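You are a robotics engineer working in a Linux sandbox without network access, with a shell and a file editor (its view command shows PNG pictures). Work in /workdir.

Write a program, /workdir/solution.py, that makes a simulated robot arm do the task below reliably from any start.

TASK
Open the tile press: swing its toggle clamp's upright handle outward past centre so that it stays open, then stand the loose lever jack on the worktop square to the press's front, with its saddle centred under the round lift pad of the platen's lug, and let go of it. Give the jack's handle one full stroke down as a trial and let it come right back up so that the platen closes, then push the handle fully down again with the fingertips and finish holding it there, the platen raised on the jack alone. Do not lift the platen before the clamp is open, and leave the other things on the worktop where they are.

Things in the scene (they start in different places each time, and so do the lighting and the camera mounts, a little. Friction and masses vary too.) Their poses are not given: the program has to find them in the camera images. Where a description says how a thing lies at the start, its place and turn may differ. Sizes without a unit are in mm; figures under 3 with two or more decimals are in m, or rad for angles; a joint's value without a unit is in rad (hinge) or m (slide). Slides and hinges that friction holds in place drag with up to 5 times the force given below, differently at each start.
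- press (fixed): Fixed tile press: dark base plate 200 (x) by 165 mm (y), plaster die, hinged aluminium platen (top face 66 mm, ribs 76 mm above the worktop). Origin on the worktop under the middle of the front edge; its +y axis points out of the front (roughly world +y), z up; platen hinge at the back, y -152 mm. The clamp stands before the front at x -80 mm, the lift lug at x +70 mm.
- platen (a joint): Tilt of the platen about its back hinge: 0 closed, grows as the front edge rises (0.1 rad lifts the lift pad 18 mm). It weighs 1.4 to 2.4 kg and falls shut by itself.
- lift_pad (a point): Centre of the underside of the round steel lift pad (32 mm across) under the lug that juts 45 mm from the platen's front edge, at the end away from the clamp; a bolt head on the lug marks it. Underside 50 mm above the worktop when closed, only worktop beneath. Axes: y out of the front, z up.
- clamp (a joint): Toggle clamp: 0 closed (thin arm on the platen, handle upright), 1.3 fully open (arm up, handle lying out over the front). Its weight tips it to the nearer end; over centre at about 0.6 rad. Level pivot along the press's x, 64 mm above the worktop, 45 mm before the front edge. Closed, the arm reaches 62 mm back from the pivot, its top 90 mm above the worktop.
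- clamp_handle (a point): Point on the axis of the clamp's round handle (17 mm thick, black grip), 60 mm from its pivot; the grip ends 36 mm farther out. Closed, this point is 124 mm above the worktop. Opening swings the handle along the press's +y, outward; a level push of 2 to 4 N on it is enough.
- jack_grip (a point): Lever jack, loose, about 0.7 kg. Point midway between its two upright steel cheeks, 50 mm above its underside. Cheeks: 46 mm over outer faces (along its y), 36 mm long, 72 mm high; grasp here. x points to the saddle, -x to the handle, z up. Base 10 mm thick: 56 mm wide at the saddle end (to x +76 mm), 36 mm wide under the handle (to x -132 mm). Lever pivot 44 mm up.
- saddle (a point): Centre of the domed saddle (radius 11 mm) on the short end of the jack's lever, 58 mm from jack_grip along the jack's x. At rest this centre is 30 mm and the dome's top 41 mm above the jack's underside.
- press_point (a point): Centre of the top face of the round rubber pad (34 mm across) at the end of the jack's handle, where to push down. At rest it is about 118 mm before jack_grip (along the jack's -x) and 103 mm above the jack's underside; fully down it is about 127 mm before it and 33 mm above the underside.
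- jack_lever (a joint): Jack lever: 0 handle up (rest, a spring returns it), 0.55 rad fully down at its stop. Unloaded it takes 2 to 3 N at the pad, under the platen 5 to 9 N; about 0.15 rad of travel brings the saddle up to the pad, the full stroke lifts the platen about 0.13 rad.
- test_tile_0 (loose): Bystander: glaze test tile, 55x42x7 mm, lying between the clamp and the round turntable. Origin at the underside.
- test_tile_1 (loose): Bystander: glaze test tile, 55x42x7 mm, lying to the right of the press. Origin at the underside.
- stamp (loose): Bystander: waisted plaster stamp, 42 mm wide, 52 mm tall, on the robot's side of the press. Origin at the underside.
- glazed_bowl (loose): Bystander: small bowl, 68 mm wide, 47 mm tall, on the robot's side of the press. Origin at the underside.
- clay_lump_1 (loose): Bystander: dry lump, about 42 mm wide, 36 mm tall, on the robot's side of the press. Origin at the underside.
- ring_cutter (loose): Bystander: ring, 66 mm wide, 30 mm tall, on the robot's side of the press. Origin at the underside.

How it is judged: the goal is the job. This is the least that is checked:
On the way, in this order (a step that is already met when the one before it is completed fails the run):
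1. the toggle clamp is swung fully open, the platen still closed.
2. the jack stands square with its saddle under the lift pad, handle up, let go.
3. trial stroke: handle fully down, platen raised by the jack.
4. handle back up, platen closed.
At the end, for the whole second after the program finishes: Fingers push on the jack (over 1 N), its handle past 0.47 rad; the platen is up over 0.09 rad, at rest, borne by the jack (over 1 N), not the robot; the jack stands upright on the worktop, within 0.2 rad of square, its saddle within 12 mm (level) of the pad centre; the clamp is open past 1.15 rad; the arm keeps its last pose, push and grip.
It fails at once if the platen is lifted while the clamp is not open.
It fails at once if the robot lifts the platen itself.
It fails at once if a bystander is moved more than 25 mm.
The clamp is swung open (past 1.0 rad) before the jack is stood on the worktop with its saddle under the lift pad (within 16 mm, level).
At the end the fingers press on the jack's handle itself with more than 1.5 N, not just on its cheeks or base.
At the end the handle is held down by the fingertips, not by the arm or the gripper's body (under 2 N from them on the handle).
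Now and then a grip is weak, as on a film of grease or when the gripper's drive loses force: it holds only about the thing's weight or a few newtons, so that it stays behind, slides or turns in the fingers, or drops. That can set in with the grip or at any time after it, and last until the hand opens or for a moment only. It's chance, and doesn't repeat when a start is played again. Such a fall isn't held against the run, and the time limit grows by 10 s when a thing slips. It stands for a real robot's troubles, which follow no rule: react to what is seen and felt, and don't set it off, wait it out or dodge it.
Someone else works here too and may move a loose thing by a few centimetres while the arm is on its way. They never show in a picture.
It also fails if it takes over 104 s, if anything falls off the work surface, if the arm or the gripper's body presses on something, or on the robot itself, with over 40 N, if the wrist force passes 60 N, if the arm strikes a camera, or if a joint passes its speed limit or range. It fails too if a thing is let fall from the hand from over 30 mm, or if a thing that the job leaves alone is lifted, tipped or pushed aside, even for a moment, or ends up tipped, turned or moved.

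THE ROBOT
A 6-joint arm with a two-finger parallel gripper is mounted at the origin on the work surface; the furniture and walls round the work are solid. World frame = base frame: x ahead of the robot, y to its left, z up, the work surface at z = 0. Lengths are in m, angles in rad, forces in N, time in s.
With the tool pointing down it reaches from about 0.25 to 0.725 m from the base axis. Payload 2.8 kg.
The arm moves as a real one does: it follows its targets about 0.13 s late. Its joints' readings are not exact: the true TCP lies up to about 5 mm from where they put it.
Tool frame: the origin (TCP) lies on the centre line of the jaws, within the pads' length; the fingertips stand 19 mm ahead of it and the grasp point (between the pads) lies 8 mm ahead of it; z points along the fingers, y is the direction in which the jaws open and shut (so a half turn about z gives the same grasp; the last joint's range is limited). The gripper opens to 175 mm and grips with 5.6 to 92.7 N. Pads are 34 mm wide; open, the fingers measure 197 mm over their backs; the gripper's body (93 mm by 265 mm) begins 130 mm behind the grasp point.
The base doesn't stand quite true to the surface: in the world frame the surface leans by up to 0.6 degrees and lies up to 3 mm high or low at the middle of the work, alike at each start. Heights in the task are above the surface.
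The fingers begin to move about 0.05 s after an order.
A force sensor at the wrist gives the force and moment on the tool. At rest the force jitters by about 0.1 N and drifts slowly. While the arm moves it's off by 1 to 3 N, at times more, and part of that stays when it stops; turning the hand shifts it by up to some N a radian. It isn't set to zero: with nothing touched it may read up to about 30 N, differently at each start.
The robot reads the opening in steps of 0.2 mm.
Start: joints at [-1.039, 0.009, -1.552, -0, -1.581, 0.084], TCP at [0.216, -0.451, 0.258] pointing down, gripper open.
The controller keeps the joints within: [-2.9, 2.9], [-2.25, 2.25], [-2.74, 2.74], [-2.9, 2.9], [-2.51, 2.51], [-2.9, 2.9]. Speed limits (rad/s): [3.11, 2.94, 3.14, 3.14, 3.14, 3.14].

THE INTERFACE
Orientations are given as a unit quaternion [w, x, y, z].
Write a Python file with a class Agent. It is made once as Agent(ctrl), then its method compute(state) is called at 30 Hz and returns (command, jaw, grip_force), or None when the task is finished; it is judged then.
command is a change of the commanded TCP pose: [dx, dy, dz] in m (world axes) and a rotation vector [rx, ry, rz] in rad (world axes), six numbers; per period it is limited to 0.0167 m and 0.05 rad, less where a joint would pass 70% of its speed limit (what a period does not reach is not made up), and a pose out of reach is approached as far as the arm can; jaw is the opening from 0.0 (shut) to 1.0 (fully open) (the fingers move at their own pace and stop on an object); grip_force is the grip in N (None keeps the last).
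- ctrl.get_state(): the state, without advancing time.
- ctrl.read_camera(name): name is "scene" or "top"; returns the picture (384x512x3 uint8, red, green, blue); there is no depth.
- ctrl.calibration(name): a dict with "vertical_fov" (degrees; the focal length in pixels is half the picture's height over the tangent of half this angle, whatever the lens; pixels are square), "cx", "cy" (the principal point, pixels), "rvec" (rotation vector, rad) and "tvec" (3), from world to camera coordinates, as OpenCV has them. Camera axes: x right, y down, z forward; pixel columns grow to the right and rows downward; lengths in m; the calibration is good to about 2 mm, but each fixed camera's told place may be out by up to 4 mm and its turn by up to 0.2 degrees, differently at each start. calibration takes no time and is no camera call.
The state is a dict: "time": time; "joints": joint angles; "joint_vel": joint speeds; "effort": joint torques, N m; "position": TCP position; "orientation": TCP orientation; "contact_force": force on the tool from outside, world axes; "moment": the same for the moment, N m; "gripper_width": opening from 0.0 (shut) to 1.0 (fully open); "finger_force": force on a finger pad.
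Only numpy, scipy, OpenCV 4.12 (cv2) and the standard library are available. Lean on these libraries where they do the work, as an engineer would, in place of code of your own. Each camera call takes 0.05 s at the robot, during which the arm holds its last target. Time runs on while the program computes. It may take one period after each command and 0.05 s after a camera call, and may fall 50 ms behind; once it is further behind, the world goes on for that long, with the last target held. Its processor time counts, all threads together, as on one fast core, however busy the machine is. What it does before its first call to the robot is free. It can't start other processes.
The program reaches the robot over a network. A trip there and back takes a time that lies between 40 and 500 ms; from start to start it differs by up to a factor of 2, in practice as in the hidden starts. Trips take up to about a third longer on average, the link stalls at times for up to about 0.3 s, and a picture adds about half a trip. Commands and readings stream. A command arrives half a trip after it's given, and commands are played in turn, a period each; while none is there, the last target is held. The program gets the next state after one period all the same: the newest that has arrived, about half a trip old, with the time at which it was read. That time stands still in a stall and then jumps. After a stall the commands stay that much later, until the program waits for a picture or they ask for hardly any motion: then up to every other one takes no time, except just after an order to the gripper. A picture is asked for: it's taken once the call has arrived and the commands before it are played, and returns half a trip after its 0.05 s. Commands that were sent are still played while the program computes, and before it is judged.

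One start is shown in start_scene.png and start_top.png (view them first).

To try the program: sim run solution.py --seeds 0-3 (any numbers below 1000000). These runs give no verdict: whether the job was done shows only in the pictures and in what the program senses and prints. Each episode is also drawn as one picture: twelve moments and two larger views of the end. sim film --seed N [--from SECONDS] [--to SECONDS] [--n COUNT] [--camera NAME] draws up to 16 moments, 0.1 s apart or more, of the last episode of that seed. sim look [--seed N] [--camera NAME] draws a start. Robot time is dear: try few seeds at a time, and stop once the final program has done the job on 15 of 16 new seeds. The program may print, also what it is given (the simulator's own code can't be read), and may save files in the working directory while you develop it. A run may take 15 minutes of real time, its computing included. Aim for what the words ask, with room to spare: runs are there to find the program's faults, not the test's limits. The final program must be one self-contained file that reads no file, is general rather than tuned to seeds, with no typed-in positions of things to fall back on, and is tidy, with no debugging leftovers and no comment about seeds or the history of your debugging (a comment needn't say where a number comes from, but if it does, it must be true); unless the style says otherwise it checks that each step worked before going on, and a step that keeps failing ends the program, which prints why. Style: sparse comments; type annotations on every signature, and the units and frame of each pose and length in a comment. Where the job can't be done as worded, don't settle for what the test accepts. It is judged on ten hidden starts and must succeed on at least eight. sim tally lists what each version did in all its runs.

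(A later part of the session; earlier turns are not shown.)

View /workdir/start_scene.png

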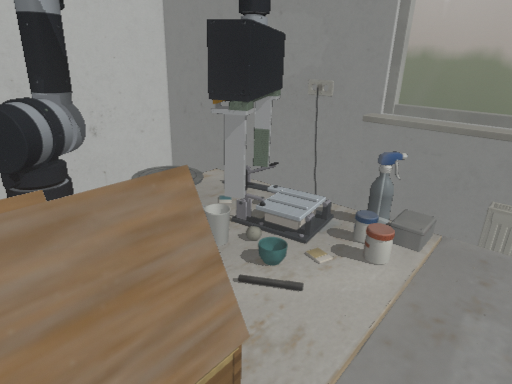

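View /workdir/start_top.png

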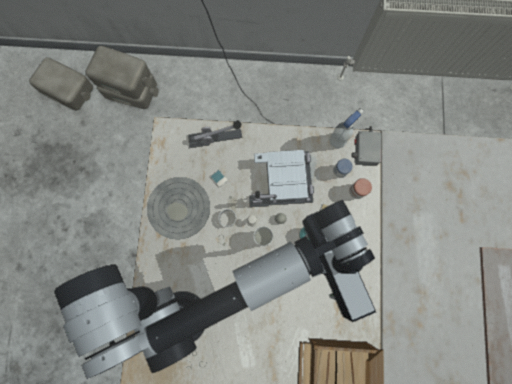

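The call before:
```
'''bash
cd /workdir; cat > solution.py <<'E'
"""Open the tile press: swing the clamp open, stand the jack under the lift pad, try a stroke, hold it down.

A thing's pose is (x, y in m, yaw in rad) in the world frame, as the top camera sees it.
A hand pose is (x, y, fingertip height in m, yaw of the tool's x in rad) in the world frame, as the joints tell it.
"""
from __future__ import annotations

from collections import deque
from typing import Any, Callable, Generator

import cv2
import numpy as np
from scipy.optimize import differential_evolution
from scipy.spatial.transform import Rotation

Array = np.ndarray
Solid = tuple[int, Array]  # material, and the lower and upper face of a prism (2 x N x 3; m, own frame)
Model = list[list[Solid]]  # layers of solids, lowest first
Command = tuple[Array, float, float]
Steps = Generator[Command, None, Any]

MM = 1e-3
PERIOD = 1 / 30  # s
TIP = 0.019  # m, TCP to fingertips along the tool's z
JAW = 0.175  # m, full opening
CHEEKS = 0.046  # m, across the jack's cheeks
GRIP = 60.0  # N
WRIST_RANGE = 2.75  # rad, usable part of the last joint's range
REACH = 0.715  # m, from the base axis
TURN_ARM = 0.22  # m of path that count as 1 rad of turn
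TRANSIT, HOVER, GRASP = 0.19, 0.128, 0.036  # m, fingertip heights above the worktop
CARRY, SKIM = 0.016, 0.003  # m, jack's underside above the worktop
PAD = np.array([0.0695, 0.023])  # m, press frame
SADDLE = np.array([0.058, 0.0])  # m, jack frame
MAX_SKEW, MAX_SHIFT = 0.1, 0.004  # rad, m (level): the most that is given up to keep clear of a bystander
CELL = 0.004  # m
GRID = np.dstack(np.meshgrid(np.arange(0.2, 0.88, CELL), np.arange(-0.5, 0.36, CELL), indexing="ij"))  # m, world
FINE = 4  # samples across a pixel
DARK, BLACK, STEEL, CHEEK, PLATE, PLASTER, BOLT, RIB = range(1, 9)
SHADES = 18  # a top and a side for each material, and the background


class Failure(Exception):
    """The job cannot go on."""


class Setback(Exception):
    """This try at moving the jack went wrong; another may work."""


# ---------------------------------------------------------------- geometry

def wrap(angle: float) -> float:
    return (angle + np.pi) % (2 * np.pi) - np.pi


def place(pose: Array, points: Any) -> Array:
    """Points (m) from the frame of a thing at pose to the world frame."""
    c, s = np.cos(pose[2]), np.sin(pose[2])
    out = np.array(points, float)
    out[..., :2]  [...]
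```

View /tmp/m.png

```text
  0 cpu 1.71 skew 0.00 entry [-55.   0.] slide 101 turn 1.6 len 0.52 clr0 -0 min -0 tile 80 open 120 r 0.692 cpu 0.09
  1 cpu 1.49 skew 0.00 entry [-52.  30.] slide 22 turn 1.9 len 0.43 clr0 45 min 14 tile 18 open 120 r 0.617 cpu 0.09
  2 cpu 1.76 skew 0.00 entry [-55.   0.] slide 109 turn 2.1 len 0.53 clr0 11 min 11 tile 49 open 120 r 0.677 cpu 0.06
  3 cpu 1.32 skew 0.00 entry [-55.   0.] slide 61 turn -0.8 len 0.24 clr0 21 min 17 tile 41 open 120 r 0.648 cpu 0.09
  4 cpu 1.48 skew 0.00 entry [-55.   0.] slide 88 turn 3.0 len 0.69 clr0 126 min 17 tile 26 open 120 r 0.657 cpu 0.07
  5 cpu 1.73 skew 0.00 entry [-55.  -0.] slide 44 turn 2.0 len 0.47 clr0 25 min 17 tile 15 open 120 r 0.613 cpu 0.08
  6 cpu 2.11 skew 0.00 entry [-55.  -0.] slide 79 turn 0.1 len 0.16 clr0 134 min 17 tile 74 open 120 r 0.653 cpu 0.07
  7 cpu 1.92 SWING turn -2.7 len 0.71 clr0 -4 min -7 tile 3 open 64 r 0.715 cpu 0.09
  8 cpu 1.43 skew 0.00 entry [-55.  -0.] slide 62 turn 0.6 len 0.15 clr0 14 min 14 tile 62 open 120 r 0.630 cpu 0.10
  9 cpu 1.48 skew 0.00 entry [-55.  -0.] slide 50 turn -2.1 len 0.54 clr0 17 min 17 tile 50 open 120 r 0.676 cpu 0.09
 10 cpu 1.59 skew 0.00 entry [-55.   0.] slide 86 turn -0.8 len 0.20 clr0 33 min 17 tile 37 open 120 r 0.645 cpu 0.08
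 11 cpu 2.65 FAIL a bystander lies where the jac
 12 cpu 1.43 skew 0.00 entry [-55.   0.] slide 124 turn 1.6 len 0.40 clr0 29 min 17 tile 17 open 120 r 0.683 cpu 0.07
 13 cpu 1.54 skew 0.00 entry [-55.   0.] slide 50 turn 2.5 len 0.60 clr0 15 min 15 tile 19 open 60 r 0.639 cpu 0.09
 14 cpu 2.73 skew 0.00 entry [-55.   0.] slide 20 turn 3.0 len 0.71 clr0 85 min 17 tile 12 open 120 r 0.621 cpu 0.08
 15 cpu 1.83 skew 0.00 entry [-55.  -0.] slide 109 turn 0.0 len 0.07 clr0 78 min 17 tile 74 open 120 r 0.663 cpu 0.09
 16 cpu 1.40 stamp [-153.   99.] skew 0.00 entry [-55.  -0.] slide 28 turn -2.4 len 0.57 clr0 76 min 17 tile 16 open 120 r 0.674 cpu 0.09
 17 cpu 1.83 skew 0.00 entry [-55.   0.] slide 137 turn 0.1 len 0.13 clr0 21 min 17 tile 45 open 120 r 0.698 cpu 0.09
 18 cpu 1.36 skew 0.00 entry [-55.   0.] slide 159 turn 0.0 len 0.13 clr0 19 min 17 tile 63 open 120 r 0.689 cpu 0.09
 19 cpu 1.48 skew 0.00 entry [-55.  -0.] slide 94 turn -0.2 len 0.14 clr0 100 min 17 tile 66 open 120 r 0.649 cpu 0.09
 20 cpu 3.65 skew 0.06 entry [-20. -60.] slide 7 turn 3.5 len 0.88 clr0 23 min 13 tile -20 open 108 r 0.645 cpu 0.17
 21 cpu 1.96 skew 0.00 entry [-55.   0.] slide 100 turn -0.4 len 0.20 clr0 60 min 17 tile 37 open 120 r 0.657 cpu 0.09
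 22 cpu 1.16 skew 0.00 entry [-55.  -0.] slide 64 turn -2.9 len 0.65 clr0 57 min 17 tile 15 open 120 r 0.702 cpu 0.09
 23 cpu 2.27 skew 0.00 entry [-55.  -0.] slide 42 turn 3.1 len 0.69 clr0 86 min 17 tile 16 open 120 r 0.705 cpu 0.08
 24 cpu 1.38 skew -0.05 entry [-20.  60.] slide 7 turn 2.9 len 0.68 clr0 49 min 12 tile 27 open 120 r 0.664 cpu 0.09
 25 cpu 2.57 skew 0.00 entry [-52.  30.] slide 14 turn 1.4 len 0.37 clr0 10 min 10 tile 13 open 120 r 0.649 cpu 0.08
 26 cpu 1.70 skew 0.00 entry [-55.   0.] slide 59 turn -2.6 len 0.60 clr0 122 min 17 tile 16 open 120 r 0.677 cpu 0.08
 27 cpu 1.45 skew 0.00 entry [-55.   0.] slide 93 turn -2.7 len 0.61 clr0 40 min 17 tile 22 open 120 r 0.677 cpu 0.08
 28 cpu 1.59 skew 0.00 entry [-55.   0.] slide 63 turn 2.8 len 0.62 clr0 22 min 17 tile 32 open 120 r 0.621 cpu 0.09
 29 cpu 1.39 stamp [30. 80.] FAIL a bystander lies where the jac
 30 cpu 2.29 skew 0.00 entry [-55.   0.] slide 62 turn -2.7 len 0.61 clr0 73 min 17 tile 17 open 120 r 0.674 cpu 0.07
 31 cpu 1.40 skew 0.00 entry [-55.   0.] slide 73 turn -2.4 len 0.54 clr0 26 min 17 tile 14 open 120 r 0.674 cpu 0.09
 32 cpu 1.45 skew 0.00 entry [-55.   0.] slide 146 turn -0.2 len 0.07 clr0 60 min 17 tile 117 open 120 r 0.701 cpu 0.09
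 33 cpu 1.74 skew 0.00 entry [-55.  -0.] slide 92 turn -0.1 len 0.11 clr0 115 min 17 tile 81 open 120 r 0.647 cpu 0.08
 34 cpu 1.88 skew 0.00 entry [-55.  -0.] slide 63 turn -0.6 len 0.20 clr0 28 min 17 tile 51 open 120 r 0.632 cpu 0.09
 35 cpu 1.53 stamp [-140.  132.] skew 0.00 entry [-55.  -0.] slide 75 turn 0.7 len 0.20 clr0 16 min 16 tile 34 open 60 r 0.573 cpu 0.09
 36 cpu 1.65 skew 0.00 entry [-55.   0.] slide 38 turn 0.4 len 0.22 clr0 74 min 17 tile 28 open 120 r 0.608 cpu 0.07
 37 cpu 1.42 skew -0.10 entry [-20.  60.] slide 3 turn -0.4 len 0.11 clr0 38 min 16 tile 29 open 120 r 0.715 cpu 0.09
 38 cpu 1.89 skew 0.00 entry [-55.  -0.] slide 72 turn -3.0 len 0.68 clr0 90 min 17 tile 18 open 120 r 0.668 cpu 0.08
 39 cpu 1.20 skew 0.00 entry [-55.   0.] slide 26 turn 3.0 len 0.77 clr0 5 min 5 tile 3 open 60 r 0.590 cpu 0.09
 40 cpu 1.63 skew 0.00 entry [-55.   0.] slide 61 turn -3.0 len 0.69 clr0 69 min 17 tile 17 open 120 r 0.693 cpu 0.08
 41 cpu 2.15 skew 0.00 entry [-20.  60.] slide 19 turn -0.0 len 0.26 clr0 166 min 11 tile 51 open 120 r 0.688 cpu 0.09
 42 cpu 1.91 skew 0.00 entry [-55.   0.] slide 79 turn -0.2 len 0.19 clr0 94 min 17 tile 68 open 120 r 0.643 cpu 0.07
 43 cpu 1.37 skew 0.00 entry [-55.   0.] slide 37 turn 2.9 len 0.66 clr0 59 min 17 tile 17 open 120 r 0.637 cpu 0.07
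 44 cpu 2.06 skew 0.00 entry [-55.   0.] slide 23 turn 2.6 len 0.73 clr0 -18 min -18 tile 10 open 60 r 0.647 cpu 0.09
 45 cpu 2.94 skew 0.00 entry [-55.  -0.] slide 57 turn 0.0 len 0.15 clr0 108 min 17 tile 57 open 120 r 0.632 cpu 0.08
 46 cpu 1.76 stamp [-6. 57.] skew -0.07 entry [-52.  30.] slide 7 turn 0.2 len 0.10 clr0 13 min 13 tile 37 open 120 r 0.656 cpu 0.09
 47 cpu 1.56 stamp [-147.   74.] SWING FAIL there is no clear way to carry
 48 cpu 1.56 stamp [-53. 129.] skew -0.10 entry [-20.  60.] slide 6 turn -0.1 len 0.23 clr0 135 min 12 tile 36 open 120 r 0.661 cpu 0.09
 49 cpu 2.31 skew 0.00 entry [-55.   0.] slide 102 turn 0.4 len 0.10 clr0 36 min 17 tile 54 open 120 r 0.678 cpu 0.09
 50 cpu 1.51 skew 0.00 entry [-55.  -0.] slide 44 turn 0.1 len 0.14 clr0 80 min 17 tile 36 open 120 r 0.631 cpu 0.09
 51 cpu 1.49 skew 0.00 entry [-55.  -0.] slide 92 turn 2.2 len 0.51 clr0 22 min 17 tile 12 open 120 r 0.681 cpu 0.07
 52 cpu 1.64 skew 0.00 entry [-55.   0.] slide 68 turn -0.6 len 0.20 clr0 109 min 17 tile 64 open 120 r 0.653 cpu 0.06
 53 cpu 1.61 skew 0.00 entry [-55.   0.] slide 57 turn 0.2 len 0.11 clr0 112 min 17 tile 57 open 120 r 0.634 cpu 0.10
 54 cpu 1.68 skew 0.00 entry [-55.  -0.] slide 25 turn -2.6 len 0.59 clr0 89 min 17 tile 20 open 120 r 0.664 cpu 0.08
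 55 cpu 1.63 skew 0.00 entry [-55.  -0.] slide 151 turn 0.9 len 0.28 clr0 20 min 17 tile 81 open 120 r 0.692 cpu 0.08
 56 cpu 1.69 skew 0.00 entry [-55.  -0.] slide 87 turn 0.1 len 0.16 clr0 38 min 17 tile 34 open 84 r 0.629 cpu 0.09
 57 cpu 1.46 skew 0.00 entry [-55.  -0.] slide 21 turn -1.9 len 0.47 clr0 19 min 17 tile 15 open 120 r 0.710 cpu 0.09
 58 cpu 2.17 skew 0.00 entry [-55.   0.] slide 148 turn 2.9 len 0.65 clr0 36 min 17 tile 72 open 120 r 0.696 cpu 0.07
 59 cpu 1.36 skew 0.00 entry [-55.   0.] slide 69 turn 1.3 len 0.30 clr0 11 min 11 tile 32 open 80 r 0.560 cpu 0.08
 60 cpu 1.81 skew 0.00 entry [-55.   0.] slide 100 turn -2.6 len 0.60 clr0 44 min 17 tile 18 open 120 r 0.663 cpu 0.07
 61 cpu 1.29 skew 0.00 entry [-55.  -0.] slide 57 turn 1.1 len 0.29 clr0 6 min 6 tile 33 open 120 r 0.628 cpu 0.09
 62 cpu 1.33 stamp [ 1. 71.] skew 0.00 entry [-55.   0.] slide 68 turn 1.7 len 0.48 clr0 33 min 17 tile 49 open 120 r 0.621 cpu 0.08
 63 cpu 1.60 stamp [30. 83.] FAIL a bystander lies where the jac
 64 cpu 1.33 skew 0.00 entry [-55.  -0.] slide 90 turn -3.1 len 0.70 clr0 100 min 17 tile 49 open 120 r 0.695 cpu 0.06
 65 cpu 2.14 skew 0.00 entry [-55.  -0.] slide 84 turn -0.7 len 0.25 clr0 75 min 17 tile 78 open 120 r 0.650 cpu 0.07
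 66 cpu 1.52 skew 0.00 entry [-55.  -0.] slide 21 turn 3.1 len 0.74 clr0 141 min 17 tile 18 open 120 r 0.673 cpu 0.07
 67 cpu 1.60 skew 0.00 entry [-55.   0.] slide 48 turn -0.1 len 0.06 clr0 74 min 17 tile 32 open 120 r 0.638 cpu 0.09
 68 cpu 2.09 skew 0.00 entry [-55.  -0.] slide 38 turn 3.1 len 0.70 clr0 71 min 17 tile 15 open 120 r 0.678 cpu 0.08
 69 cpu 1.92 skew 0.00 entry [-55.   0.] slide 71 turn 0.1 len 0.16 clr0 108 min 17 tile 71 open 120 r 0.635 cpu 0.07
 70 cpu 1.60 FAIL a bystander lies where the jac
 71 cpu 1.78 skew -0.10 entry [-20.  60.] slide 6 turn 0.3 len 0.09 clr0 21 min 16 tile 65 open 120 r 0.676 cpu 0.09
 72 cpu 2.31 skew 0.00 entry [-55.   0.] slide 33 turn 1.5 len 0.34 clr0 16 min 16 tile 17 open 120 r 0.600 cpu 0.09
 73 cpu 1.57 stamp [-139.  139.] SWING turn -1.8 len 0.44 clr0 11 min 11 tile 67 open 120 r 0.650 cpu 0.09
 74 cpu 2.41 skew 0.00 entry [-55.   0.] slide 35 turn -3.0 len 0.70 clr0 98 min 17 tile 16 open 120 r 0.707 cpu 0.09
 75 cpu 1.32 skew 0.00 entry [-52.  30.] slide 7 turn -2.9 len 0.68 clr0 113 min 14 tile 25 open 120 r 0.677 cpu 0.09
 76 cpu 1.93 skew 0.00 entry [-55.   0.] slide 117 turn 0.4 len 0.12 clr0 35 min 17 tile 48 open 120 r 0.673 cpu 0.09
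 77 cpu 1.81 skew 0.00 entry [-55.  -0.] slide 24 turn 2.9 len 0.68 clr0 24 min 17 tile 10 open 60 r 0.612 cpu 0.08
 78 cpu 1.61 skew 0.00 entry [-55.   0.] slide 84 turn -3.0 len 0.70 clr0 3 min 3 tile 84 open 120 r 0.662 cpu 0.07
 79 cpu 1.70 skew 0.00 entry [-55.  -0.] slide 133 turn -0.0 len 0.13 clr0 52 min 17 tile 58 open 120 r 0.686 cpu 0.08
 80 cpu 1.42 skew 0.00 entry [-55.  -0.] slide 59 turn 2.9 len 0.66 clr0 26 min 17 tile 14 open 120 r 0.601 cpu 0.08
 81 cpu 1.45 SWING turn -2.2 len 0.52 clr0 10 min 10 tile 16 open 120 r 0.686 cpu 0.09
 82 cpu 1.26 skew -0.10 entry [-20.  60.] slide 6 turn -2.0 len 0.49 clr0 43 min 12 tile 26 open 120 r 0.675 cpu 0.08
 83 cpu 1.81 skew 0.00 entry [-55.  -0.] slide 78 turn 0.0 len 0.12 clr0 112 min 17 tile 63 open 120 r 0.646 cpu 0.09
 84 cpu 1.76 skew 0.00 entry [-55.  -0.] slide 95 turn 2.7 len 0.63 clr0 20 min 17 tile 67 open 60 r 0.629 cpu 0.09
 85 cpu 1.80 stamp [-148.   81.] skew 0.00 entry [-55.  -0.] slide 94 turn 3.1 len 0.72 clr0 32 min 17 tile 49 open 72 r 0.633 cpu 0.07
 86 cpu 1.82 skew 0.00 entry [-52.  30.] slide 19 turn 2.9 len 0.69 clr0 110 min 14 tile 18 open 120 r 0.664 cpu 0.07
 87 cpu 2.59 skew 0.00 entry [-55.   0.] slide 113 turn -3.0 len 0.68 clr0 25 min 17 tile 33 open 120 r 0.708 cpu 0.09
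 88 cpu 1.66 FAIL a bystander lies where the jac
 89 cpu 1.51 skew -0.02 entry [-52.  30.] slide 7 turn -1.8 len 0.42 clr0 28 min 14 tile 32 open 120 r 0.654 cpu 0.09
 90 cpu 1.72 skew 0.00 entry [-55.   0.] slide 102 turn 2.4 len 0.53 clr0 43 min 17 tile 20 open 120 r 0.638 cpu 0.07
 91 cpu 1.76 skew 0.00 entry [-55.  -0.] slide 129 turn -0.2 len 0.20 clr0 44 min 17 tile 50 open 88 r 0.668 cpu 0.08
 92 cpu 1.63 skew -0.10 entry [-20.  60.] slide 6 turn -1.3 len 0.40 clr0 11 min 11 tile 66 open 120 r 0.657 cpu 0.09
 93 cpu 1.63 skew 0.00 entry [-55.  -0.] slide 68 turn -3.0 len 0.69 clr0 107 min 17 tile 15 open 120 r 0.695 cpu 0.09
 94 cpu 1.67 skew 0.00 entry [-55.   0.] slide 144 turn 0.3 len 0.20 clr0 10 min 10 tile 44 open 60 r 0.665 cpu 0.09
 95 cpu 1.61 FAIL a bystander lies where the jac
 96 cpu 1.94 SWING turn -1.4 len 0.32 clr0 9 min 9 tile 35 open 120 r 0.665 cpu 0.08
 97 cpu 2.61 stamp [-134.  132.] FAIL a bystander lies where the jac
 98 cpu 1.59 skew 0.00 entry [-55.  -0.] slide 21 turn -2.3 len 0.58 clr0 19 min 16 tile 21 open 72 r 0.669 cpu 0.09
 99 cpu 1.48 skew 0.00 entry [-55.  -0.] slide 20 turn -0.0 len 0.09 clr0 85 min 17 tile 17 open 120 r 0.640 cpu 0.09
100 cpu 1.87 skew 0.00 entry [-55.   0.] slide 106 turn 2.7 len 0.61 clr0 35 min 17 tile 19 open 120 r 0.673 cpu 0.07
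101 cpu 1.38 skew 0.00 entry [-55.   0.] slide 43 turn -3.1 len 0.72 clr0 80 min 17 tile 17 open 120 r 0.655 cpu 0.09
102 cpu 1.87 skew 0.00 entry [-55.   0.] slide 81 turn -3.0 len 0.68 clr0 88 min 17 tile 20 open 120 r 0.702 cpu 0.09
103 cpu 1.26 skew 0.00 entry [-55.   0.] slide 65 turn 2.8 len 0.63 clr0 72 min 17 tile 32 open 120 r 0.652 cpu 0.06
104 cpu 1.52 skew 0.00 entry [-55.   0.] slide 107 turn 0.1 len 0.15 clr0 82 min 17 tile 56 open 120 r 0.635 cpu 0.08
105 cpu 1.34 skew 0.00 entry [-55.   0.] slide 64 turn 3.0 len 0.69 clr0 96 min 17 tile 14 open 120 r 0.658 cpu 0.08
106 cpu 1.64 skew 0.00 entry [-55.   0.] slide 70 turn 2.6 len 0.65 clr0 28 min 17 tile 27 open 76 r 0.643 cpu 0.09
107 cpu 1.61 FAIL a bystander lies where the jac
108 cpu 1.48 skew 0.00 entry [-55.   0.] slide 79 turn -1.1 len 0.24 clr0 36 min 17 tile 29 open 120 r 0.630 cpu 0.09
109 cpu 1.58 skew 0.00 entry [-55.  -0.] slide 123 turn 0.0 len 0.10 clr0 79 min 17 tile 83 open 120 r 0.658 cpu 0.09
110 cpu 2.24 skew -0.09 entry [-20.  60.] slide 6 turn 0.0 len 0.24 clr0 11 min 11 tile 45 open 60 r 0.692 cpu 0.09
111 cpu 1.51 skew 0.00 entry [-55.   0.] slide 56 turn 2.1 len 0.52 clr0 11 min 11 tile 24 open 120 r 0.670 cpu 0.06
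```

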